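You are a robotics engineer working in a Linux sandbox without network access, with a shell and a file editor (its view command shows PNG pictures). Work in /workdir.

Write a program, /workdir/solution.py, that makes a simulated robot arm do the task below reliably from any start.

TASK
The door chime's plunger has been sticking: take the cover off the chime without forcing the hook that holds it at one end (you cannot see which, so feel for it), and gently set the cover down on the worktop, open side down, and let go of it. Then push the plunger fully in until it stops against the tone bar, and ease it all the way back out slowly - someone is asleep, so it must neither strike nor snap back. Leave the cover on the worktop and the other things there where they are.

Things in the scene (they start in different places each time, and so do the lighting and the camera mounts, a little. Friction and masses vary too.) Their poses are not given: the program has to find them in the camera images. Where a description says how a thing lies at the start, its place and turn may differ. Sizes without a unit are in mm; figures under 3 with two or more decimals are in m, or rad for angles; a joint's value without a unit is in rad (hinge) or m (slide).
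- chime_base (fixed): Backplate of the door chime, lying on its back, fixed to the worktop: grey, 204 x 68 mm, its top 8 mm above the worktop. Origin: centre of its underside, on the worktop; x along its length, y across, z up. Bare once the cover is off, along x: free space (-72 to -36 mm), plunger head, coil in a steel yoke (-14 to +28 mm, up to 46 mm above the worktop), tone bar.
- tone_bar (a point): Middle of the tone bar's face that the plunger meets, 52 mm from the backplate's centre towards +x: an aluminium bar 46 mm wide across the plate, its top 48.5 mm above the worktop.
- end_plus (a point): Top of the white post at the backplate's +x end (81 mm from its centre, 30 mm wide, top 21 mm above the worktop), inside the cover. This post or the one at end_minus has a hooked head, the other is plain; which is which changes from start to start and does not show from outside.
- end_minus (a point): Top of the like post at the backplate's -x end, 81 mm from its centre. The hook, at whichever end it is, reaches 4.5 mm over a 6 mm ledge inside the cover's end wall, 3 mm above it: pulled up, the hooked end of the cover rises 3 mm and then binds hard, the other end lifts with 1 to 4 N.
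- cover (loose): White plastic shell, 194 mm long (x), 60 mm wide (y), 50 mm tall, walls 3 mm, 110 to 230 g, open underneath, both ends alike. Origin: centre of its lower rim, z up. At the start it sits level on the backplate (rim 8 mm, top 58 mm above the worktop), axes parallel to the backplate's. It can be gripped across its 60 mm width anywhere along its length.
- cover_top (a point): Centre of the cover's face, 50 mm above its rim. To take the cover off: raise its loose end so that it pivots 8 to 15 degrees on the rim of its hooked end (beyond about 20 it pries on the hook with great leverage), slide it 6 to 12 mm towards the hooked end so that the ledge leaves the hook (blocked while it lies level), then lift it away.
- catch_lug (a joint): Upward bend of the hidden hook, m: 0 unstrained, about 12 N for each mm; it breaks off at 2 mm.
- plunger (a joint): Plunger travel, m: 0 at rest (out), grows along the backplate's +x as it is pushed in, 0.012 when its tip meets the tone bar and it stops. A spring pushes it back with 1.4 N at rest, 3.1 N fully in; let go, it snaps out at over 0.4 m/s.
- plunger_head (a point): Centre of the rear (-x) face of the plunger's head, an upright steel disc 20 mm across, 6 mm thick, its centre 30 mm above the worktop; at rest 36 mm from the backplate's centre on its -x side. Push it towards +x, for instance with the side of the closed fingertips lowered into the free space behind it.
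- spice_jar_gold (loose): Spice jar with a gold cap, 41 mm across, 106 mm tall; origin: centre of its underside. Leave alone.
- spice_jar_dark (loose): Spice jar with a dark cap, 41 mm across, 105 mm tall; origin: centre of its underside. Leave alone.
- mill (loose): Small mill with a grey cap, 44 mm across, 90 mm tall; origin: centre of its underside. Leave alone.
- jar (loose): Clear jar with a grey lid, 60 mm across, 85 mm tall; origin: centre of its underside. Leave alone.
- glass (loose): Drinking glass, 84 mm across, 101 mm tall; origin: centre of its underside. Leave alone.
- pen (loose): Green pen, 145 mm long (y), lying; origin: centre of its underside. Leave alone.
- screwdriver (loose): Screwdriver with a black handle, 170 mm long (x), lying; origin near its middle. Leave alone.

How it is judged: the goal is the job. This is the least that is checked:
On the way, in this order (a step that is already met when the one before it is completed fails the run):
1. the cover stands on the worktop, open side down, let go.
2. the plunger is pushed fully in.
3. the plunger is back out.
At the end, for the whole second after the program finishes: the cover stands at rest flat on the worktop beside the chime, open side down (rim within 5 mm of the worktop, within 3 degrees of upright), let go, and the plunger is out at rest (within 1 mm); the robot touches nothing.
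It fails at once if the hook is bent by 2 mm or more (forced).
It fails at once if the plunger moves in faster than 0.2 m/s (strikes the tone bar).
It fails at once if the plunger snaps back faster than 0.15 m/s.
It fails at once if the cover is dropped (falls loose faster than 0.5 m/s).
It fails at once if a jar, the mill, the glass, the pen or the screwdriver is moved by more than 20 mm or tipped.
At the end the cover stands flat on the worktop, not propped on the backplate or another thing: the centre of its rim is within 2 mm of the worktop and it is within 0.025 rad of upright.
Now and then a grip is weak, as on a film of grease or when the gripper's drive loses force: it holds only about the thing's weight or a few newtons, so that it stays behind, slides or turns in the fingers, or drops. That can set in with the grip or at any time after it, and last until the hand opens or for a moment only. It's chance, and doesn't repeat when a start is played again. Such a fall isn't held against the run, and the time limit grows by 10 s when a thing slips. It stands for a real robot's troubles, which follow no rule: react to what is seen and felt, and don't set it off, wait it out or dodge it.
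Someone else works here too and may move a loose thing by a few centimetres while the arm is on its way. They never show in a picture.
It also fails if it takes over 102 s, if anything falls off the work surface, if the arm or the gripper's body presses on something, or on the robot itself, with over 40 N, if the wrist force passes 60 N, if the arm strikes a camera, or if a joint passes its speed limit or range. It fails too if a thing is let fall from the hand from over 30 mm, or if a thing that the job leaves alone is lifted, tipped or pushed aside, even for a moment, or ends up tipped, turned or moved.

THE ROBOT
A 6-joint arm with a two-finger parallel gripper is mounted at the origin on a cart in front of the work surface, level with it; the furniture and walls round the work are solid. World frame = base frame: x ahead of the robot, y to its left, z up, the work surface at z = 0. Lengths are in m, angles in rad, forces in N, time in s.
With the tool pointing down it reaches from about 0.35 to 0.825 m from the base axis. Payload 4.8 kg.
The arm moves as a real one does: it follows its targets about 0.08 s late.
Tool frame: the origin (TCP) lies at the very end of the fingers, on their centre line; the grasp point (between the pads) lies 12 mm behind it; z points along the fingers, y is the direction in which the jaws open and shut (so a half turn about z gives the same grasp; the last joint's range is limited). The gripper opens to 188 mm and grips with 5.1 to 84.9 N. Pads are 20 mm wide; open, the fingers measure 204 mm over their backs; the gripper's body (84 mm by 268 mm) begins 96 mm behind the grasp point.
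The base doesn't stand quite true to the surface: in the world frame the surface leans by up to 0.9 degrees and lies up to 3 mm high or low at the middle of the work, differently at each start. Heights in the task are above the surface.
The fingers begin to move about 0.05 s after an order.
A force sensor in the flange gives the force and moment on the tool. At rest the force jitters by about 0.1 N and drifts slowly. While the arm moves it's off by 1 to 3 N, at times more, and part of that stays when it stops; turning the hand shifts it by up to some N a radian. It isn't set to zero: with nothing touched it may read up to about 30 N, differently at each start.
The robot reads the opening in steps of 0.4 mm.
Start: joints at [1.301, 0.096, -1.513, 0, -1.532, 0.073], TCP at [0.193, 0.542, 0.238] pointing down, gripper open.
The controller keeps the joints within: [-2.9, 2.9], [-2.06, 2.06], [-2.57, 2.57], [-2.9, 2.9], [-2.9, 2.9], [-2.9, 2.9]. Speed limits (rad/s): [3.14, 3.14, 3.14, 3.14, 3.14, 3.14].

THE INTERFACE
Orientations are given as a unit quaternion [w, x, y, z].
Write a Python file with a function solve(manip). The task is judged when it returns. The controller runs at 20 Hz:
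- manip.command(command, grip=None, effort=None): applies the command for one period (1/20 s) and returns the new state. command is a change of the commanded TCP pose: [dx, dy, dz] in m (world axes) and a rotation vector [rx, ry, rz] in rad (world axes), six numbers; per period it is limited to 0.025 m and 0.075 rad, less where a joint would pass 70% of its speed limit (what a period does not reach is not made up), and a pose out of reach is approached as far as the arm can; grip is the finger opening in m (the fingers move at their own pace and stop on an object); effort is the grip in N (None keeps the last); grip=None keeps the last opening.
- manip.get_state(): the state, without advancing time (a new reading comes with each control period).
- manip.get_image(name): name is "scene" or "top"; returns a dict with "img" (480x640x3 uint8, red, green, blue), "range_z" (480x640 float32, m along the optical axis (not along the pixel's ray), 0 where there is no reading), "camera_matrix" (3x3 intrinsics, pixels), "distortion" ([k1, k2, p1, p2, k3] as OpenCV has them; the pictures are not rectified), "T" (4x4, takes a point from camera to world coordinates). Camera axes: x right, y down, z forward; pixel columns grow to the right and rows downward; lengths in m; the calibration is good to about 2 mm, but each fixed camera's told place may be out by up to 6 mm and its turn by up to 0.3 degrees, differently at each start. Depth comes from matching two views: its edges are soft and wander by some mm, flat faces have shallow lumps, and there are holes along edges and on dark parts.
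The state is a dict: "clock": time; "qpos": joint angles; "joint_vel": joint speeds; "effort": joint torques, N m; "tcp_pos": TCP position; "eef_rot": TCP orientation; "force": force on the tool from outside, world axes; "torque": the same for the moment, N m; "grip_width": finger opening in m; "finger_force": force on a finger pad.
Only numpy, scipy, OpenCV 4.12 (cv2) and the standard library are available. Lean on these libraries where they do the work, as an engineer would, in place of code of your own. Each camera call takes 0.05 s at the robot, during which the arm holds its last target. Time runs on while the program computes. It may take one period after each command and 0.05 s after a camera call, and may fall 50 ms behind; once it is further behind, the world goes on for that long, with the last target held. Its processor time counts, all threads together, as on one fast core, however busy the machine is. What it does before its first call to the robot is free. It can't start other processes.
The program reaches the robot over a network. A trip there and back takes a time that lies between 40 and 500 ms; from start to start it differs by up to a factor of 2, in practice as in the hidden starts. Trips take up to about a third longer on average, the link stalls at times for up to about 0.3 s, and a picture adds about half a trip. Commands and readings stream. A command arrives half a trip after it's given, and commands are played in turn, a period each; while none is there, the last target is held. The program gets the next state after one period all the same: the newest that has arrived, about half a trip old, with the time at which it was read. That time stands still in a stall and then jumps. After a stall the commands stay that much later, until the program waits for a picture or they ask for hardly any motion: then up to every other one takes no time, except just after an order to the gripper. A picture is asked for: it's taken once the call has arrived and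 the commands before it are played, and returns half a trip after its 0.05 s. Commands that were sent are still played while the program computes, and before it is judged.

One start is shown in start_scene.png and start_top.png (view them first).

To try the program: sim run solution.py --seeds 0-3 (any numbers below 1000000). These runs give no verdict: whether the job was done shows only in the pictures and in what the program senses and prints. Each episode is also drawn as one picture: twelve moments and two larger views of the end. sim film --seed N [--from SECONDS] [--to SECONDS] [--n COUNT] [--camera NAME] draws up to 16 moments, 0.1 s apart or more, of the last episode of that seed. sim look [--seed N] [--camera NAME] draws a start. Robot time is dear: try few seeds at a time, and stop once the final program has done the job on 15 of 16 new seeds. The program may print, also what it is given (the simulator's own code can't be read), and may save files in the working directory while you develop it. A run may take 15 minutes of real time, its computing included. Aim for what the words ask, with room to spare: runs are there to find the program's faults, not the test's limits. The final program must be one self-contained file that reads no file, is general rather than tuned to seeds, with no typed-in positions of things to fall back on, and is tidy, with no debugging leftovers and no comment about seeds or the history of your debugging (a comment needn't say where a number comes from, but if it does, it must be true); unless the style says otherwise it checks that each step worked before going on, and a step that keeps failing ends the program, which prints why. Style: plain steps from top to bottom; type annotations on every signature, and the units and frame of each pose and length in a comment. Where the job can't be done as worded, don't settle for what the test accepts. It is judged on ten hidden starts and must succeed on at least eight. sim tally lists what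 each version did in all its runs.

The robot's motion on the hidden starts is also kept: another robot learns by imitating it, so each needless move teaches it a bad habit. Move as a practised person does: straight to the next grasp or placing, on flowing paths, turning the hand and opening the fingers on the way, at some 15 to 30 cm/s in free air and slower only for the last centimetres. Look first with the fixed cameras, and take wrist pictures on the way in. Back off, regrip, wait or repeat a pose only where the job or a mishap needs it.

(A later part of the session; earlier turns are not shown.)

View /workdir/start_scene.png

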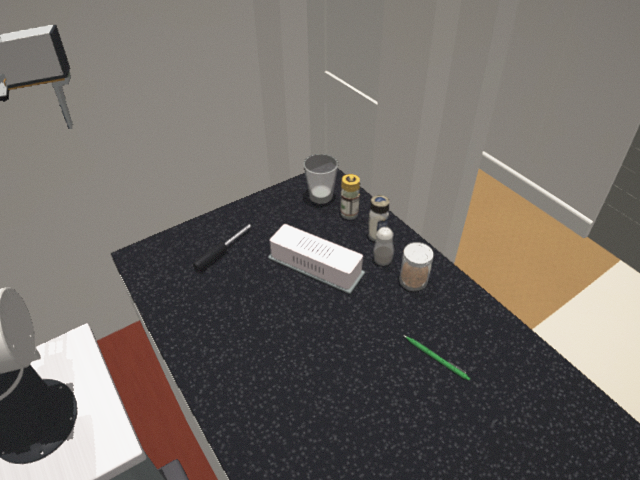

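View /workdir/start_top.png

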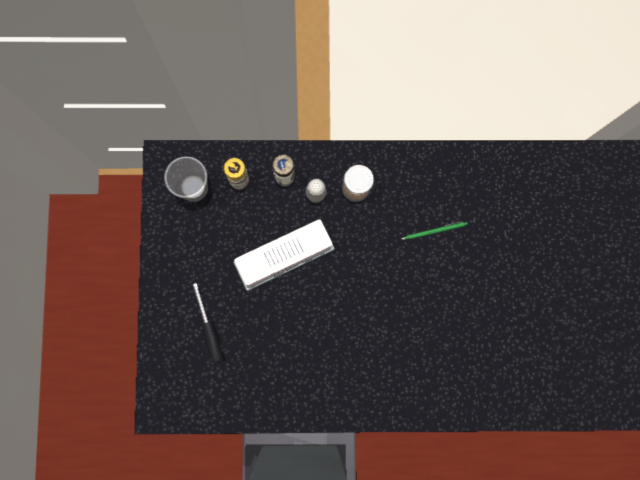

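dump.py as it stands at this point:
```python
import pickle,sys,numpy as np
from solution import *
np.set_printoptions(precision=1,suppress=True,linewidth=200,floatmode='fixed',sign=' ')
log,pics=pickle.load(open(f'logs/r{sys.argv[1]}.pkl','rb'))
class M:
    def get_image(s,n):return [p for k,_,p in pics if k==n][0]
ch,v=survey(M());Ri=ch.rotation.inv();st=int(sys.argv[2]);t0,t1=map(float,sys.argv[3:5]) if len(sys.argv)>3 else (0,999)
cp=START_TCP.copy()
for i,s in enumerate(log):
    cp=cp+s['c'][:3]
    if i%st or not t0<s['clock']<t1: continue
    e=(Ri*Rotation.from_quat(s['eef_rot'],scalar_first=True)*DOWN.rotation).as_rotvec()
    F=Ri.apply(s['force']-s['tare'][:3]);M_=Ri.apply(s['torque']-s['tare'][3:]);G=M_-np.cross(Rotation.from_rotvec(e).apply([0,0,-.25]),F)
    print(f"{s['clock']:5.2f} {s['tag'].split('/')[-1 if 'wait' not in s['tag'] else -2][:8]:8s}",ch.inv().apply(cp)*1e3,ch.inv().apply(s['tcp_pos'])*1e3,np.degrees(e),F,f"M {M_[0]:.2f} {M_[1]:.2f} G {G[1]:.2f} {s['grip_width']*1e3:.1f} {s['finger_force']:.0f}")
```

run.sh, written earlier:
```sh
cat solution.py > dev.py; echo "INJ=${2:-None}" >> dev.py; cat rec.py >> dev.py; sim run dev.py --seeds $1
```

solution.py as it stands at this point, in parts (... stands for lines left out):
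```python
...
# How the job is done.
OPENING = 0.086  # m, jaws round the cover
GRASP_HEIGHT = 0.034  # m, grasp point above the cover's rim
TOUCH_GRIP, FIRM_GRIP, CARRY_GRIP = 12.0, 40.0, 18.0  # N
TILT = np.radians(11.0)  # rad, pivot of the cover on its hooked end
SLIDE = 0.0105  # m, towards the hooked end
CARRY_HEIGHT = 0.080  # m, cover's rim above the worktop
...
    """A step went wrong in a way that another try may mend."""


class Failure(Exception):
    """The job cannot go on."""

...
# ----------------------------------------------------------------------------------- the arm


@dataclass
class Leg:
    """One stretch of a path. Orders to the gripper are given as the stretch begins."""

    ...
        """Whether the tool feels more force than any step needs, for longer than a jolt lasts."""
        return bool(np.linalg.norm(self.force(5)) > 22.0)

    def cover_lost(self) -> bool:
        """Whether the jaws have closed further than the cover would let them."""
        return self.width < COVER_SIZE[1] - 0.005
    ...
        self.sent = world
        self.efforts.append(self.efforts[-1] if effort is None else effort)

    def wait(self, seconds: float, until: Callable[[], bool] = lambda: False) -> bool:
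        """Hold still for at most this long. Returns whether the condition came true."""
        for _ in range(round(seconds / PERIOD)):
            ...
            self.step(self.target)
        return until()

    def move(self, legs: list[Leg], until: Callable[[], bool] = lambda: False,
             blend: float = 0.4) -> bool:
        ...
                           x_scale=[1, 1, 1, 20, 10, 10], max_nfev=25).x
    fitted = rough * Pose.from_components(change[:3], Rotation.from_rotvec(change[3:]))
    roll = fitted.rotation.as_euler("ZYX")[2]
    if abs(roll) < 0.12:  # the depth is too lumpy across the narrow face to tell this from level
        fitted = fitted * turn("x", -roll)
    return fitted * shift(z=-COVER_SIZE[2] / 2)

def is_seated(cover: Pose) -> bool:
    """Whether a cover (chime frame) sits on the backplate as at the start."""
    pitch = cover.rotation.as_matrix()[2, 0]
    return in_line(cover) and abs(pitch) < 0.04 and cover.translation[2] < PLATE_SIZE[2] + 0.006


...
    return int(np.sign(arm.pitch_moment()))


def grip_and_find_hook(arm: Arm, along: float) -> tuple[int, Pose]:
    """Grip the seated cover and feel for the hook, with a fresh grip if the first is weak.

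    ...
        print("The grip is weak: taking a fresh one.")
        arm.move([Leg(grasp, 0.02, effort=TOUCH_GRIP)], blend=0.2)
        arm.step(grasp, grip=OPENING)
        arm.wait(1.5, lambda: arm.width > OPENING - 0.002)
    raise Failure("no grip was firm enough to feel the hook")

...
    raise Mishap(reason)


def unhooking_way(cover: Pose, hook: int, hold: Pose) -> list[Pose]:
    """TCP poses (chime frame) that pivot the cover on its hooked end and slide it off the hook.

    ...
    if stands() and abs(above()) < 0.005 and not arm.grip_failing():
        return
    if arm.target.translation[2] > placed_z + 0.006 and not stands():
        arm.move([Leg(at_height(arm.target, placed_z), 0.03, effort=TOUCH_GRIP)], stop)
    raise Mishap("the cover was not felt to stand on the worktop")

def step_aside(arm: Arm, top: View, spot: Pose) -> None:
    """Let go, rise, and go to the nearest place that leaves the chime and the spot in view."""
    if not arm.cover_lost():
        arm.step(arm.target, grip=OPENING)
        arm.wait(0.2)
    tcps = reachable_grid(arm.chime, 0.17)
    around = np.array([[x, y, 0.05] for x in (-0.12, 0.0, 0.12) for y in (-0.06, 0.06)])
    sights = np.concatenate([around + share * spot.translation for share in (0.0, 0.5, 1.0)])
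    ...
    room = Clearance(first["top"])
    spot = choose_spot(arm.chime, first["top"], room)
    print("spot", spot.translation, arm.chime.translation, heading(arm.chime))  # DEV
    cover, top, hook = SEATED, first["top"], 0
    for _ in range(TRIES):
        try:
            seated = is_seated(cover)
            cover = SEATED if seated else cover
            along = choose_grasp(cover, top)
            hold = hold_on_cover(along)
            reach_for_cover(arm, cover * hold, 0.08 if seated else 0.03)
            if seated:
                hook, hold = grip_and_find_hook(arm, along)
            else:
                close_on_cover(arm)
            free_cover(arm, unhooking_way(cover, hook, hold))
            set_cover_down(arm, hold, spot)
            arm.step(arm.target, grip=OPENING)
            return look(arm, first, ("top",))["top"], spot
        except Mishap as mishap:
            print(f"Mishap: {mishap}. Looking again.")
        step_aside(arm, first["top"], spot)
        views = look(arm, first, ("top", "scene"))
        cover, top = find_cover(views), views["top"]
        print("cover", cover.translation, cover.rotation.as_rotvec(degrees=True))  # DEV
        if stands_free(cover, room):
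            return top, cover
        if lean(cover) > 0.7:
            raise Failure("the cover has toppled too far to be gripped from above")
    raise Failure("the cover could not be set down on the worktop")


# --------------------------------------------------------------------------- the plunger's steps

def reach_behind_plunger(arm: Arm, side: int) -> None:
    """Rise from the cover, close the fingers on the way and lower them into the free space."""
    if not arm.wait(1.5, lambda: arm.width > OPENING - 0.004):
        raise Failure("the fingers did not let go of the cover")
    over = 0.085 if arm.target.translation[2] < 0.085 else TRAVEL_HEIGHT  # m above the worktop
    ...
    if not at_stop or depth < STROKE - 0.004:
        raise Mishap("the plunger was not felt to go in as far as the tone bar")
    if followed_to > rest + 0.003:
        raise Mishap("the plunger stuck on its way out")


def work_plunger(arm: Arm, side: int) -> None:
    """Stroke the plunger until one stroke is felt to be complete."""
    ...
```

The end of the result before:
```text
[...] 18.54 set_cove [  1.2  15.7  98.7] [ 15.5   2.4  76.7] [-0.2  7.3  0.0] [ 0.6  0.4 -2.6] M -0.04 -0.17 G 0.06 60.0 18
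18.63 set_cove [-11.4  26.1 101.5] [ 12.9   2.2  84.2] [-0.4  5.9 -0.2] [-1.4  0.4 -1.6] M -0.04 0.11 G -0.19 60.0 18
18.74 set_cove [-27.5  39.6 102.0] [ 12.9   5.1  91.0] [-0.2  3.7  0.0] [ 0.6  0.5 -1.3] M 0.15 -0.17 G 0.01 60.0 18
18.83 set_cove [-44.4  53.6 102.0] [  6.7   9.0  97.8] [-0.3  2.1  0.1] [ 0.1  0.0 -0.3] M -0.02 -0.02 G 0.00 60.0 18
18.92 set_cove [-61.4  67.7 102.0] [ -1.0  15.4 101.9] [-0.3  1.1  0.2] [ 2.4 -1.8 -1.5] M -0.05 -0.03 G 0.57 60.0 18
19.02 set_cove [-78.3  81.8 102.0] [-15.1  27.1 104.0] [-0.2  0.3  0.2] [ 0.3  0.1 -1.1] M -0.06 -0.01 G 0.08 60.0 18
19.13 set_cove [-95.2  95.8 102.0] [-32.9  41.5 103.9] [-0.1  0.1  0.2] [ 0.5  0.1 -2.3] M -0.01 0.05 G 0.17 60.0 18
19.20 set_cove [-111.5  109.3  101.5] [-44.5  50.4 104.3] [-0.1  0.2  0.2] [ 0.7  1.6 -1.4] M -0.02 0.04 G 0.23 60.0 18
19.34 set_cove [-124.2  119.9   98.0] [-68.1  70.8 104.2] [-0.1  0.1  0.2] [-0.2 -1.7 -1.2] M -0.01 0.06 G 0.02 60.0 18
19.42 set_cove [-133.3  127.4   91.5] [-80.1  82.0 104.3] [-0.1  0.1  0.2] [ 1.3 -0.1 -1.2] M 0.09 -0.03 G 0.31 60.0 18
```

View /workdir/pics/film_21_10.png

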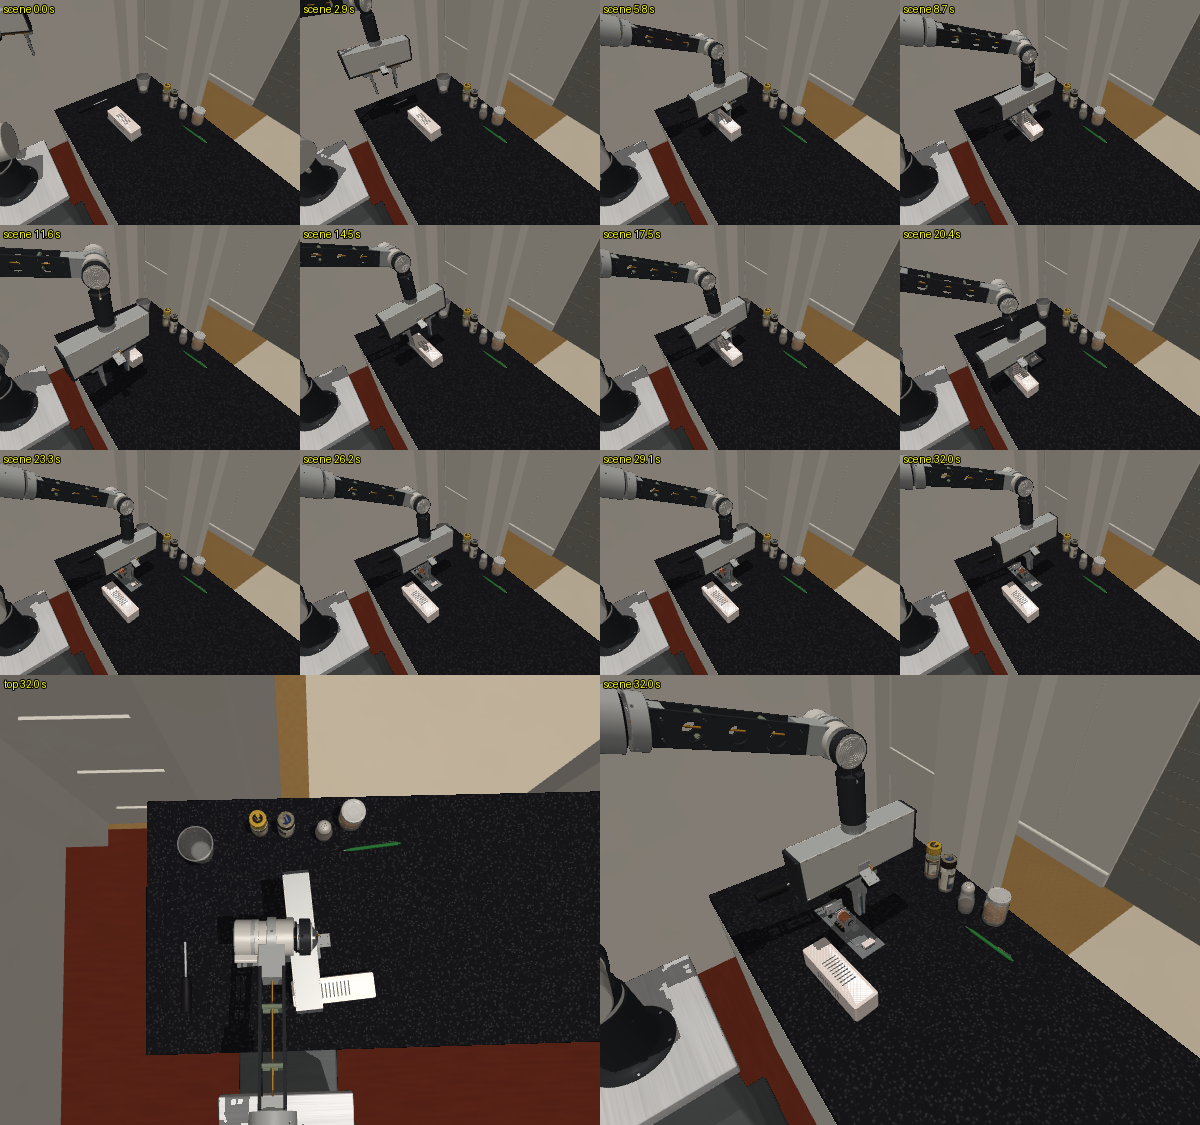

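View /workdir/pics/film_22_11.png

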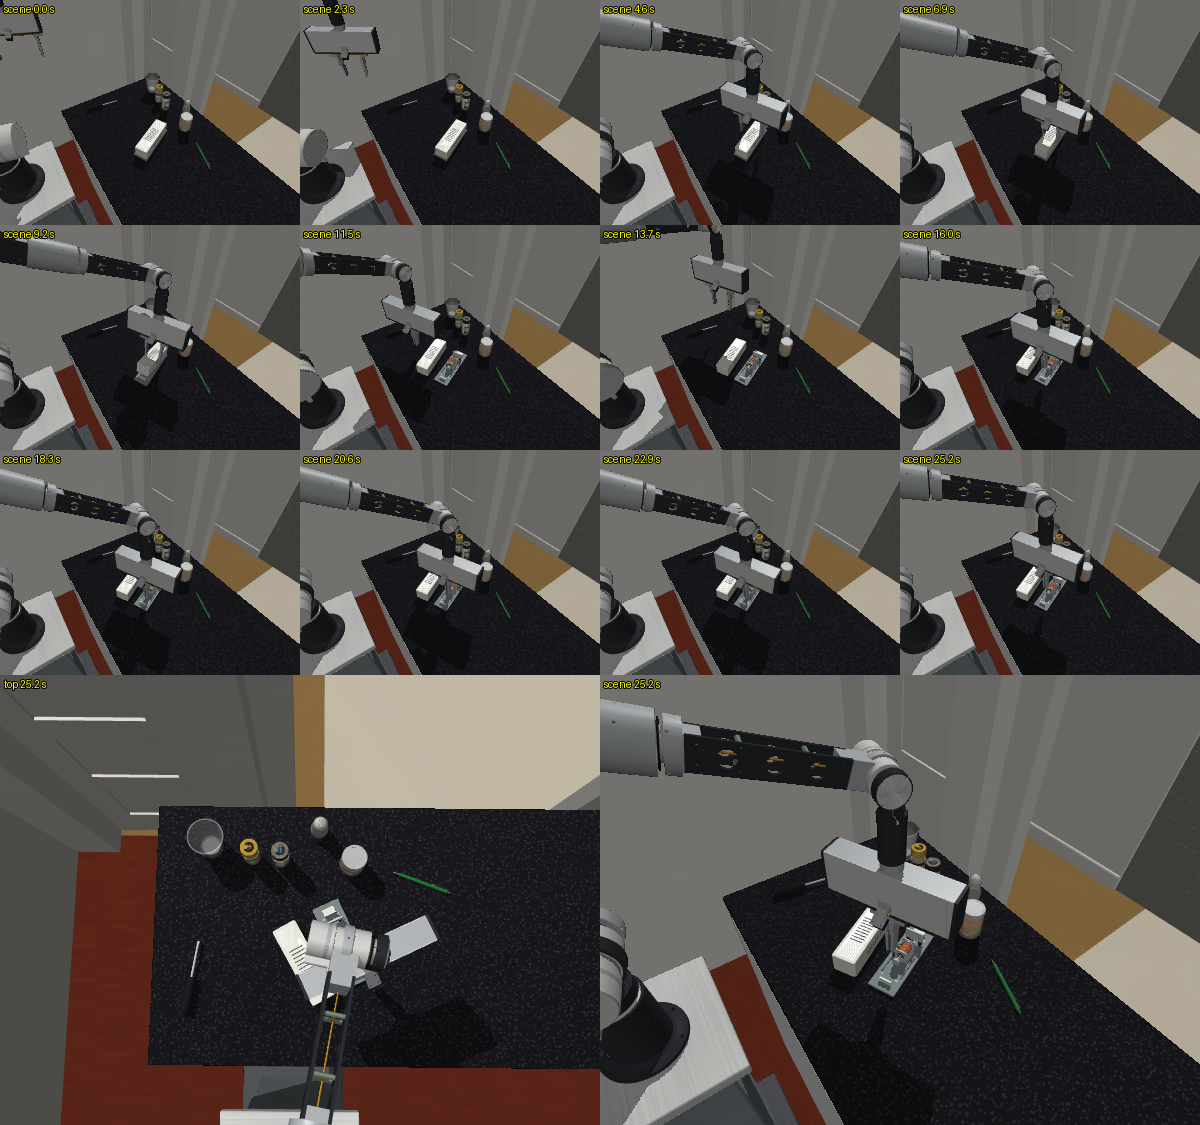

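```bash
cd /workdir; python3 - <<'E'
import re
s=open('solution.py').read()
def R(a,b):
    global s
    assert s.count(a)==1,a
    s=s.replace(a,b)
s=''.join(l for l in s.splitlines(True) if '# DEV' not in l)
R("TOUCH_GRIP, FIRM_GRIP, CARRY_GRIP = 12.0, 40.0, 18.0  # N","""TOUCH_GRIP, FIRM_GRIP, CARRY_GRIP = 12.0, 40.0, 18.0  # N
LOOSE_GRIP = 6.0  # N, so that the pads slide down the cover rather than press it on something""")
R('''class Failure(Exception):''','''class StillHooked(Mishap):
    """The cover did not come free of the hook."""


class Failure(Exception):''')
R('''@dataclass
class Leg:''','''def never() -> bool:
    """The condition for a move or a wait that runs to its end."""
    return False


@dataclass
class Leg:''')
s=s.replace("until: Callable[[], bool] = lambda: False","until: Callable[[], bool] = never")
R('''until: Callable[[], bool] = never,
             blend: float = 0.4) -> bool:''','''until: Callable[[], bool] = never, blend: float = 0.4) -> bool:''')
R('''    def cover_lost(self)''','''    def is_open(self) -> bool:
        """Whether the jaws stand wide of the cover."""
        return self.width > OPENING - 0.003

    def cover_lost(self)''')
R("arm.wait(1.5, lambda: arm.width > OPENING - 0.002)","arm.wait(1.5, arm.is_open)")
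R("arm.wait(1.5, lambda: arm.width > OPENING - 0.004)","arm.wait(1.5, arm.is_open)")
R("if abs(roll) < 0.12:","if abs(roll) < 0.15:")
R('''    pitch = cover.rotation.as_matrix()[2, 0]
    return in_line(cover) and abs(pitch) < 0.04 and cover.translation[2] < PLATE_SIZE[2] + 0.006''','''    x, _, z = cover.translation
    return in_line(cover) and lean(cover) < 0.03 and abs(x) < 0.006 and z < PLATE_SIZE[2] + 0.004''')
i=s.index("def grip_and_find_hook");j=s.index("def unhooking_way")
s=s[:i]+'''def grip_and_find_hook(arm: Arm, cover: Pose, along: float) -> tuple[int, Pose]:
    """Grip the cover (chime frame) at along (m) and feel for the hook; regrip if the grip is weak.

    Returns the hooked end and the tool's pose in the cover frame.
    """
    grasp = cover * hold_on_cover(along)
    for _ in range(TRIES - 1):
        offset = close_on_cover(arm)
        if is_seated(cover):
            arm.chime = arm.chime * shift(y=offset)  # touch is truer than the cameras
        hook = feel_for_hook(arm, grasp)
        if hook:
            height = min(arm.target.translation[2], arm.position[2] + 0.003)  # the arm lags
            rise = height - grasp.translation[2]
            turned = max(rise - HOOK_PLAY, 0.0) / (HOOK_X - hook * along)  # rad, on the pads
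            print(f"The hook is at the {'+' if hook > 0 else '-'}x end.")
            return hook, hold_on_cover(along, -hook * turned)
        print("The grip is too weak to feel the hook: letting go.")
        arm.move([Leg(grasp, 0.02, effort=LOOSE_GRIP)], blend=0.2)
        arm.step(grasp, grip=OPENING, effort=TOUCH_GRIP)
        arm.wait(1.5, arm.is_open)
    raise Mishap("the hook was not felt")


def free_cover(arm: Arm, way: list[Pose]) -> None:
    """Take the gripped cover along a way (TCP poses, chime frame) and check that it rises freely.

    The trial lift is too short to pry on the hook. On a mishap the hand goes back the way it came.
    """
    way = [arm.target] + way

    def trouble() -> bool:
        return arm.grip_failing() or arm.bumped()

    def can_tell() -> bool:
        return trouble() or arm.position[2] > way[-1].translation[2] + 0.006

    legs = [Leg(pose, 0.018, effort=FIRM_GRIP) for pose in way[1:] + [shift(z=0.010) * way[-1]]]
    if not arm.move(legs, trouble, blend=0.3):
        arm.wait(1.0, can_tell)
    if not trouble() and arm.force()[2] > -5.5:  # little more than the cover's weight
        return
    slipped = arm.grip_failing()
    reached = int(np.argmin([np.linalg.norm(p.translation - arm.target.translation) for p in way]))
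    if not arm.cover_lost():
        arm.move([Leg(pose, 0.03, effort=LOOSE_GRIP) for pose in way[reached::-1]], blend=0.2)
    raise Mishap("the grip gave way") if slipped else StillHooked("the cover did not come free")


'''+s[j:]
R("0.03, effort=TOUCH_GRIP)], stop)","0.03, effort=LOOSE_GRIP)], stop)")
R("""        arm.step(arm.target, grip=OPENING)
        arm.wait(0.2)""","""        arm.step(arm.target, grip=OPENING, effort=TOUCH_GRIP)
        arm.wait(0.2)""")
R("""    cover, top, hook = SEATED, first["top"], 0
""","""    cover, top = SEATED, first["top"]
    hook, in_doubt = 0, True
""")
R("""            seated = is_seated(cover)
            cover = SEATED if seated else cover
            along""","""            along""")
R("""0.08 if seated else 0.03)
            if seated:
                hook, hold = grip_and_find_hook(arm, along)""","""0.08 if is_seated(cover) else 0.03)
            if in_doubt and in_line(cover):
                hook, hold = grip_and_find_hook(arm, cover, along)""")
R("""            arm.step(arm.target, grip=OPENING)
            return look""","""            arm.step(arm.target, grip=OPENING)
            print("The cover stands on the worktop.")
            return look""")
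R("""            print(f"Mishap: {mishap}. Looking again.")
""","""            print(f"Mishap: {mishap}. Looking again.")
            in_doubt = not hook or isinstance(mishap, StillHooked)
""")
R("""        if stands_free(cover, room):
            return top, cover
""","""        if stands_free(cover, room):
            print("The cover is seen to stand on the worktop.")
            return top, cover
        if is_seated(cover):
            cover = SEATED
""")
R('''        raise Mishap("the plunger stuck on its way out")
''','''        raise Mishap("the plunger stuck on its way out")
    print(f"The plunger went {1000 * depth:.1f} mm in, stopped, and followed the fingers out.")
''')
open('solution.py','w').write(s)
E
awk 'length>100{print FILENAME": "FNR": "length}' solution.py; python3 -m pyflakes solution.py 2>&1 | head -3
sh run.sh 12 "('set_cover_down',15,8)"; sh run.sh 13 "('free_cover',14,3)"; sh run.sh 14 "('feel_for_hook',12,40)"
```

```text
solution.py: 169: 101
solution.py: 367: 101
solution.py: 414: 101
solution.py: 421: 101
solution.py: 507: 101
solution.py: 517: 103
solution.py: 528: 101
solution.py: 579: 102
solution.py: 610: 101
solution.py: 681: 107
solution.py: 731: 102
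seed 12: ran (13.87 s, 0.22 s of it while the program computed)
  peaks (forces smoothed over 0.04 s; joint_speed as a share of its limit): {'wrist_N': 10.06, 'joint_speed': 0.26}
  printed:
    The hook is at the -x end.
    INJECT 9.3667
    Mishap: the cover slipped out of the fingers. Looking again.
    Stopped: the cover is not to be seen, or does not lie face up.
    log 11047
seed 12 drawn, picture: /workdir/pics/film_23_12.png
1 run
seed 13: ran (36.19 s, 0.22 s of it while the program computed)
  peaks (forces smoothed over 0.04 s; joint_speed as a share of its limit): {'wrist_N': 12.74, 'joint_speed': 0.21}
  printed:
    The hook is at the -x end.
    INJECT 7.25
    Mishap: the grip gave way. Looking again.
    Mishap: the cover was not felt to stand on the worktop. Looking again.
    The cover is seen to stand on the worktop.
    The plunger went 12.2 mm in, stopped, and followed the fingers out.
    Done.
    log 96791
seed 13 drawn, picture: /workdir/pics/film_24_13.png
1 run
seed 14: ran (26.33 s, 0.23 s of it while the program computed)
  peaks (forces smoothed over 0.04 s; joint_speed as a share of its limit): {'wrist_N': 17.47, 'joint_speed': 0.27}
  printed:
    INJECT 6.1333
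    The grip is too weak to feel the hook: letting go.
    The hook is at the +x end.
    The cover stands on the worktop.
    The plunger went 11.8 mm in, stopped, and followed the fingers out.
    Done.
    log 53756
seed 14 drawn, picture: /workdir/pics/film_25_14.png
1 run
```

View /workdir/pics/film_23_12.png

```bash
cd /workdir; python3 dump.py 96791 2 14 22 | cut -c1-140
```

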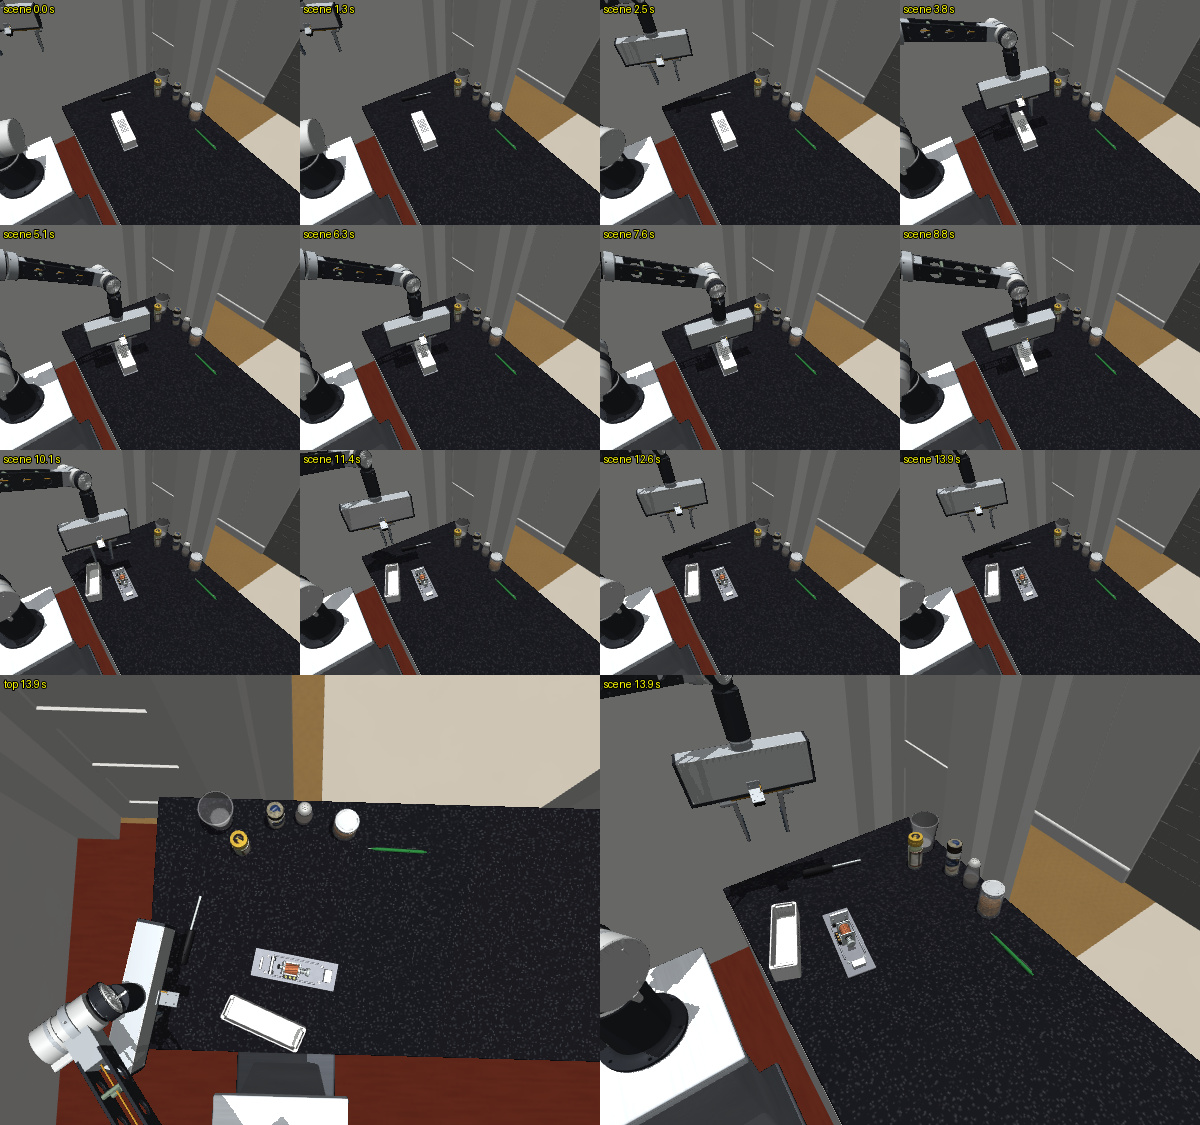

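```text
14.01 free_cov [-0.4  0.0 31.2] [  0.7   0.1  30.6] [-0.0 -0.0  0.2] [ 0.5  0.4  0.5] M 0.08 -0.06 G 0.05 60.0 12
14.13 free_cov [-0.8  0.0 32.6] [  0.6   0.0  30.5] [ 0.0 -0.1  0.1] [ 1.1  0.6  0.3] M 0.14 -0.23 G 0.05 60.0 12
14.22 free_cov [-1.3  0.0 34.3] [  0.6   0.0  30.5] [ 0.0 -0.1  0.1] [ 1.6  0.6  1.3] M 0.16 -0.31 G 0.09 60.0 30
14.32 free_cov [-1.9  0.0 36.0] [ 0.2 -0.0 30.0] [ 0.1 -0.3  0.1] [ 1.5  0.8  2.7] M 0.20 -0.27 G 0.10 60.0 30
14.39 free_cov [-2.4  0.0 37.7] [-0.7 -0.1 28.7] [ 0.1 -0.5  0.1] [ 1.4 -0.7  2.1] M 0.09 -0.18 G 0.16 60.0 30
14.51 free_cov [-3.0  0.0 39.4] [-1.0  0.0 28.8] [ 0.1 -1.5  0.0] [ 1.8  0.2 -2.7] M 0.09 -0.27 G 0.16 60.0 30
14.62 free_cov [-3.5  0.0 41.2] [-1.3 -0.1 32.2] [ 0.1 -2.6 -0.0] [ 2.0  0.0 -2.7] M 0.11 -0.41 G 0.06 60.0 30
14.73 free_cov [-4.0  0.0 42.9] [-2.0 -0.8 35.5] [-0.0 -3.7 -0.0] [ 1.3  0.7 -1.3] M 0.05 -0.30 G -0.01 60.0 30
14.82 free_cov [-4.6  0.0 44.6] [-3.9 -0.8 37.9] [-0.0 -4.5 -0.0] [-0.6  0.3 -1.1] M -0.05 0.09 G -0.09 60.0 30
14.91 free_cov [-5.1  0.0 46.3] [-5.3  1.5 39.4] [ 0.3 -5.2 -0.0] [-1.2  2.2 -2.1] M 0.20 0.15 G -0.19 60.0 30
15.02 free_cov [-5.9  0.0 47.7] [-5.2  0.6 41.5] [ 0.2 -6.4 -0.0] [-0.5 -0.3 -2.0] M 0.01 0.12 G -0.07 60.0 30
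15.07 free_cov [-7.0  0.0 48.6] [-5.2  0.4 42.6] [ 0.1 -7.0 -0.0] [-0.9  0.5 -1.5] M 0.02 0.12 G -0.14 60.0 30
15.22 free_cov [-8.5  0.0 49.1] [-5.5  0.0 45.3] [ 0.1 -8.5 -0.0] [-0.2  0.2 -1.7] M 0.03 0.17 G 0.04 60.0 30
15.32 free_cov [-10.3   0.0  49.1] [-5.9 -0.1 47.0] [ 0.0 -9.5 -0.0] [-1.2 -0.0 -1.7] M 0.03 0.18 G -0.18 60.0 30
15.43 free_cov [-12.1   0.0  49.1] [-6.6 -0.3 48.4] [  0.0 -10.3  -0.0] [-0.5 -0.1 -1.6] M 0.02 0.18 G -0.01 60.0 30
15.53 free_cov [-13.8   0.0  49.1] [-7.8 -0.3 49.3] [  0.0 -10.8  -0.0] [-0.8  0.4 -2.2] M 0.02 0.18 G -0.11 60.0 30
15.62 free_cov [-15.2   0.0  49.5] [-9.3 -0.3 49.6] [  0.0 -11.0  -0.0] [-1.5  0.1 -2.2] M 0.03 0.20 G -0.28 60.0 30
15.71 free_cov [-16.1   0.0  50.4] [-10.7  -0.3  49.6] [ -0.0 -11.0   0.0] [-0.9 -0.1 -1.9] M 0.02 0.21 G -0.11 60.0 30
15.82 free_cov [-16.5   0.0  51.9] [-12.7  -0.3  49.6] [ -0.0 -11.0   0.0] [-0.8 -0.2 -1.5] M 0.02 0.22 G -0.06 60.0 30
15.91 free_cov [-16.5   0.0  53.7] [-14.1  -0.4  49.6] [ -0.0 -11.0   0.0] [-0.3  0.2 -1.6] M 0.03 0.24 G 0.10 60.0 30
16.02 free_cov [-16.5   0.0  55.5] [-15.6  -0.7  50.0] [ -0.1 -11.0  -0.0] [-0.6  0.2 -1.6] M 0.03 0.23 G 0.01 60.0 30
16.12 free_cov [-16.5   0.0  57.2] [-16.2  -1.2  51.0] [ -0.1 -11.0  -0.0] [-1.2 -0.0 -1.2] M 0.03 0.23 G -0.11 60.0 30
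16.23 free_cov [-16.5   0.0  58.3] [-16.8  -0.5  52.1] [ -0.1 -11.0  -0.0] [-1.2  0.0 -2.3] M 0.03 0.23 G -0.18 60.0 30
16.30 free_cov [-16.5   0.0  59.0] [-17.0   0.3  52.9] [  0.0 -11.0   0.0] [-0.9  0.2 -2.1] M 0.02 0.21 G -0.12 60.0 30
16.43 free_cov [-16.5   0.0  59.1] [-17.4   1.5  54.1] [  0.2 -11.0   0.0] [-0.9  0.2 -1.5] M 0.02 0.22 G -0.06 60.0 30
16.52 free_cov [-16.5   0.0  59.1] [-17.3   1.6  55.6] [  0.2 -11.0  -0.0] [-0.4  0.3 -2.2] M 0.03 0.22 G 0.00 60.0 30
16.60 set_cove [-16.5   0.0  60.9] [-17.0   0.9  57.4] [  0.1 -11.0  -0.0] [-0.9 -0.1 -1.6] M 0.01 0.21 G -0.08 60.0 30
16.73 set_cove [-16.5   0.0  65.2] [-16.7   0.3  59.0] [  0.1 -11.0  -0.0] [-0.7 -0.5 -1.7] M 0.02 0.22 G -0.03 60.0 30
16.83 set_cove [-16.5   0.0  71.9] [-16.8   0.2  59.5] [  0.1 -11.0  -0.1] [-0.7  0.4 -2.2] M 0.05 0.24 G -0.04 60.0 18
16.93 set_cove [-16.7   0.2  81.0] [-18.8  -0.7  61.0] [  0.1 -10.6  -0.2] [-1.0 -1.0 -1.6] M 0.03 0.24 G -0.09 60.0 18
17.02 set_cove [-19.8   3.0  89.9] [-21.8  -2.3  65.2] [-0.0 -9.7 -0.5] [-0.7  0.2 -2.8] M 0.04 0.19 G -0.09 60.0 18
17.11 set_cove [-26.5   9.0  96.4] [-23.9  -3.7  72.2] [-0.2 -8.1 -0.6] [-2.8 -0.5 -2.7] M -0.08 0.40 G -0.39 60.0 18
17.23 set_cove [-36.9  18.3 100.4] [-20.1  -2.8  84.6] [-0.3 -5.9 -0.4] [ 0.1  0.1 -0.9] M -0.07 0.04 G 0.04 60.0 18
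17.32 set_cove [-51.0  30.8 102.0] [-19.5   0.5  93.0] [-0.3 -3.6 -0.1] [ 0.6 -1.2  1.0] M -0.05 0.04 G 0.22 60.0 18
17.41 set_cove [-67.4  45.4 102.0] [-21.7   4.7  96.5] [-0.3 -2.2  0.0] [ 1.4 -0.6 -2.5] M 0.03 -0.10 G 0.24 60.0 18
17.52 set_cove [-83.8  60.0 102.0] [-32.1  11.3 103.1] [-0.7 -1.0  0.0] [-0.0 -0.7 -1.3] M -0.06 -0.11 G -0.12 60.0 18
17.62 set_cove [-100.3   74.7  102.0] [-44.3  25.4 104.4] [-0.4 -0.4  0.1] [ 2.3 -1.9 -0.9] M -0.04 -0.20 G 0.38 60.0 18
17.65 set_cove [-115.5   88.2  101.0] [-49.4  30.8 104.7] [-0.3 -0.3  0.1] [ 1.5  1.3 -0.6] M 0.05 -0.10 G 0.28 60.0 18
17.82 set_cove [-127.1   98.5   96.8] [-77.1  55.4 105.1] [-0.3 -0.1  0.2] [-0.5  2.0 -1.4] M 0.01 -0.01 G -0.13 60.0 18
17.93 set_cove [-135.0  105.6   89.6] [-92.2  67.8 105.1] [-0.2 -0.1  0.0] [-0.4  0.4 -1.4] M 0.01 -0.00 G -0.09 60.0 18
18.02 set_cove [-139.2  109.4   79.2] [-106.1   80.8  105.2] [-0.2 -0.1  0.1] [ 0.4  0.4 -0.3] M 0.01 -0.02 G 0.06 60.0 18
18.06 set_cove [-140.0  110.0   65.8] [-111.3   86.3  104.7] [-0.0 -0.0  0.1] [-0.3 -0.7  0.6] M 0.01 0.01 G -0.06 60.0 18
18.23 set_cove [-140.0  110.0   53.4] [-130.3  103.3   96.2] [ 0.0  0.0  0.1] [-0.4  0.7 -1.3] M 0.04 0.04 G -0.05 60.0 18
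18.32 set_cove [-140.0  110.0   43.3] [-135.6  108.1   88.6] [ 0.1  0.0  0.1] [ 0.2  1.9 -3.4] M 0.16 0.07 G 0.11 60.0 18
18.43 set_cove [-140.0  110.0   35.7] [-137.3  107.1   82.2] [-0.3 -0.1  0.1] [ 1.2 -1.2 -0.7] M -0.01 -0.03 G 0.28 60.0 18
18.53 set_cove [-140.0  110.0   30.6] [-138.9  108.2   69.5] [-0.4 -0.1  0.1] [-0.2 -0.4 -1.4] M 0.01 -0.00 G -0.05 60.0 18
18.61 set_cove [-140.0  110.0   28.0] [-139.9  109.8   58.8] [-0.1 -0.0  0.0] [-0.4  0.2 -1.9] M 0.14 0.05 G -0.05 60.0 18
18.73 set_cove [-140.0  110.0   26.1] [-140.2  109.7   45.6] [-0.1 -0.0  0.0] [-0.2 -0.5 -1.8] M -0.00 -0.01 G -0.06 60.0 18
18.81 set_cove [-140.0  110.0   24.7] [-140.4  109.7   38.4] [-0.0  0.0 -0.0] [-0.2 -0.3 -0.6] M 0.00 -0.01 G -0.05 60.0 18
18.92 set_cove [-140.0  110.0   23.9] [-140.5  109.7   32.1] [-0.0  0.0 -0.0] [ 0.0 -0.1 -2.2] M 0.00 -0.01 G -0.00 60.0 18
19.02 set_cove [-140.0  110.0   23.4] [-140.5  109.6   28.8] [-0.0  0.0 -0.0] [-0.6 -0.4 -1.4] M 0.00 -0.01 G -0.16 60.0 18
19.12 set_cove [-140.0  110.0   22.9] [-140.5  109.5   26.8] [-0.0  0.0 -0.0] [ 0.1 -0.1 -1.3] M -0.01 -0.02 G 0.00 60.0 18
19.23 set_cove [-140.0  110.0   22.4] [-140.5  109.5   25.4] [-0.0  0.0 -0.0] [-0.1 -0.4 -0.9] M -0.00 -0.01 G -0.05 60.0 18
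19.29 set_cove [-140.0  110.0   21.9] [-140.5  109.6   24.7] [-0.0  0.0 -0.0] [ 0.1 -0.3 -0.8] M -0.00 -0.01 G 0.00 60.0 18
19.43 set_cove [-140.0  110.0   21.4] [-140.5  109.5   24.0] [-0.0  0.0 -0.0] [ 0.3  0.2 -1.3] M 0.00 -0.01 G 0.06 60.0 18
19.53 set_cove [-140.0  110.0   20.9] [-140.5  109.6   23.4] [-0.0  0.0 -0.0] [ 0.3  0.1 -1.2] M -0.01 -0.01 G 0.08 60.0 18
19.62 set_cove [-140.0  110.0   20.4] [-140.5  109.5   23.0] [-0.0  0.0 -0.0] [ 0.6 -0.1 -0.9] M 0.00 -0.01 G 0.14 60.0 18
19.73 set_cove [-140.0  110.0   19.9] [-140.5  109.6   22.4] [-0.0  0.0 -0.0] [ 0.3  0.1 -0.8] M 0.01 -0.00 G 0.08 60.0 18
19.82 set_cove [-140.0  110.0   19.4] [-140.5  109.6   22.0] [-0.0  0.0 -0.0] [ 0.3  0.5  0.6] M 0.06 0.00 G 0.08 60.0 18
19.93 set_cove [-140.0  110.0   18.9] [-140.5  109.5   21.8] [-0.0  0.0 -0.0] [-0.1  0.5  2.3] M 0.23 0.04 G 0.02 60.0 18
19.99 set_cove [-140.0  110.0   18.4] [-140.5  109.5   21.5] [-0.0  0.0 -0.0] [ 0.5  0.4  2.5] M 0.27 -0.00 G 0.13 60.0 18
20.08 set_cove [-140.0  110.0   17.9] [-140.5  109.5   20.9] [-0.0  0.0 -0.0] [ 0.2  0.7  2.2] M 0.26 -0.01 G 0.05 60.0 18
20.23 set_cove [-140.0  110.0   17.4] [-140.5  109.5   20.1] [-0.0  0.0 -0.0] [-0.1  0.9  2.4] M 0.22 -0.01 G -0.03 60.0 18
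20.28 set_cove [-140.0  110.0   16.9] [-140.5  109.5   19.7] [-0.0  0.0 -0.0] [ 0.1  0.4  2.2] M 0.21 -0.01 G 0.01 60.0 18
20.42 set_cove [-140.0  110.0   16.4] [-140.5  109.5   19.0] [-0.0  0.0 -0.0] [-0.1 -0.0  2.1] M 0.20 -0.01 G -0.04 60.0 18
20.52 set_cove [-140.0  110.0   15.9] [-140.5  109.5   18.4] [-0.0  0.0 -0.0] [ 0.3 -0.2  2.2] M 0.17 -0.00 G 0.07 60.0 18
20.61 set_cove [-140.0  110.0   15.4] [-140.5  109.5   18.0] [-0.0  0.0 -0.0] [ 0.1  0.1  2.0] M 0.16 -0.01 G 0.02 60.0 18
20.71 set_cove [-140.0  110.0   14.9] [-140.5  109.5   17.5] [-0.0  0.0 -0.0] [-0.3 -0.2  2.2] M 0.15 -0.01 G -0.09 60.0 18
20.81 set_cove [-140.0  110.0   14.5] [-140.5  109.5   17.0] [-0.0  0.0 -0.0] [-0.2 -0.3  1.7] M 0.13 -0.01 G -0.05 60.0 18
20.89 set_cove [-140.0  110.0   14.2] [-140.5  109.5   16.6] [-0.0  0.0 -0.0] [-0.2 -0.1  2.1] M 0.12 -0.02 G -0.06 60.0 18
21.01 set_cove [-140.0  110.0   14.1] [-140.5  109.5   16.0] [-0.0  0.0 -0.0] [-0.2 -0.2  1.8] M 0.11 -0.01 G -0.07 60.0 18
21.12 set_cove [-140.0  110.0   14.0] [-140.6  109.5   15.4] [-0.0  0.0 -0.0] [-0.1 -0.1  2.2] M 0.09 -0.01 G -0.03 60.0 18
21.20 set_cove [-140.0  110.0   14.0] [-140.6  109.5   15.1] [-0.0  0.0 -0.0] [ 0.0 -0.1  2.0] M 0.09 -0.01 G -0.01 60.0 18
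21.32 set_cove [-140.0  110.0   14.0] [-140.6  109.5   14.6] [-0.0  0.0 -0.0] [ 0.3 -0.3  2.1] M 0.07 -0.01 G 0.07 60.0 18
21.42 set_cove [-140.0  110.0   14.0] [-140.6  109.5   14.5] [-0.0  0.0  0.0] [ 0.1 -0.3  2.4] M 0.06 -0.01 G 0.03 60.0 18
21.51 set_cove [-140.0  110.0   14.0] [-140.6  109.5   14.5] [-0.0  0.0  0.0] [ 0.3 -0.3  2.3] M 0.07 -0.00 G 0.08 60.0 18
21.51 set_cove [-140.0  110.0   14.0] [-140.6  109.5   14.5] [-0.0  0.0  0.0] [ 0.3 -0.3  2.3] M 0.07 -0.00 G 0.08 60.0 18
21.51 set_cove [-140.0  110.0   14.0] [-140.6  109.5   14.5] [-0.0  0.0  0.0] [ 0.3 -0.3  2.3] M 0.07 -0.00 G 0.08 60.0 18
21.82 step_asi [-140.0  110.0   14.0] [-140.6  109.5   14.5] [-0.0  0.0  0.0] [ 0.2 -0.1  2.5] M 0.06 0.00 G 0.04 60.0 18
21.93 step_asi [-140.0  110.0   14.0] [-140.6  109.5   14.5] [-0.0  0.0  0.0] [ 0.2 -0.2  2.6] M 0.06 -0.00 G 0.05 60.0 18
```

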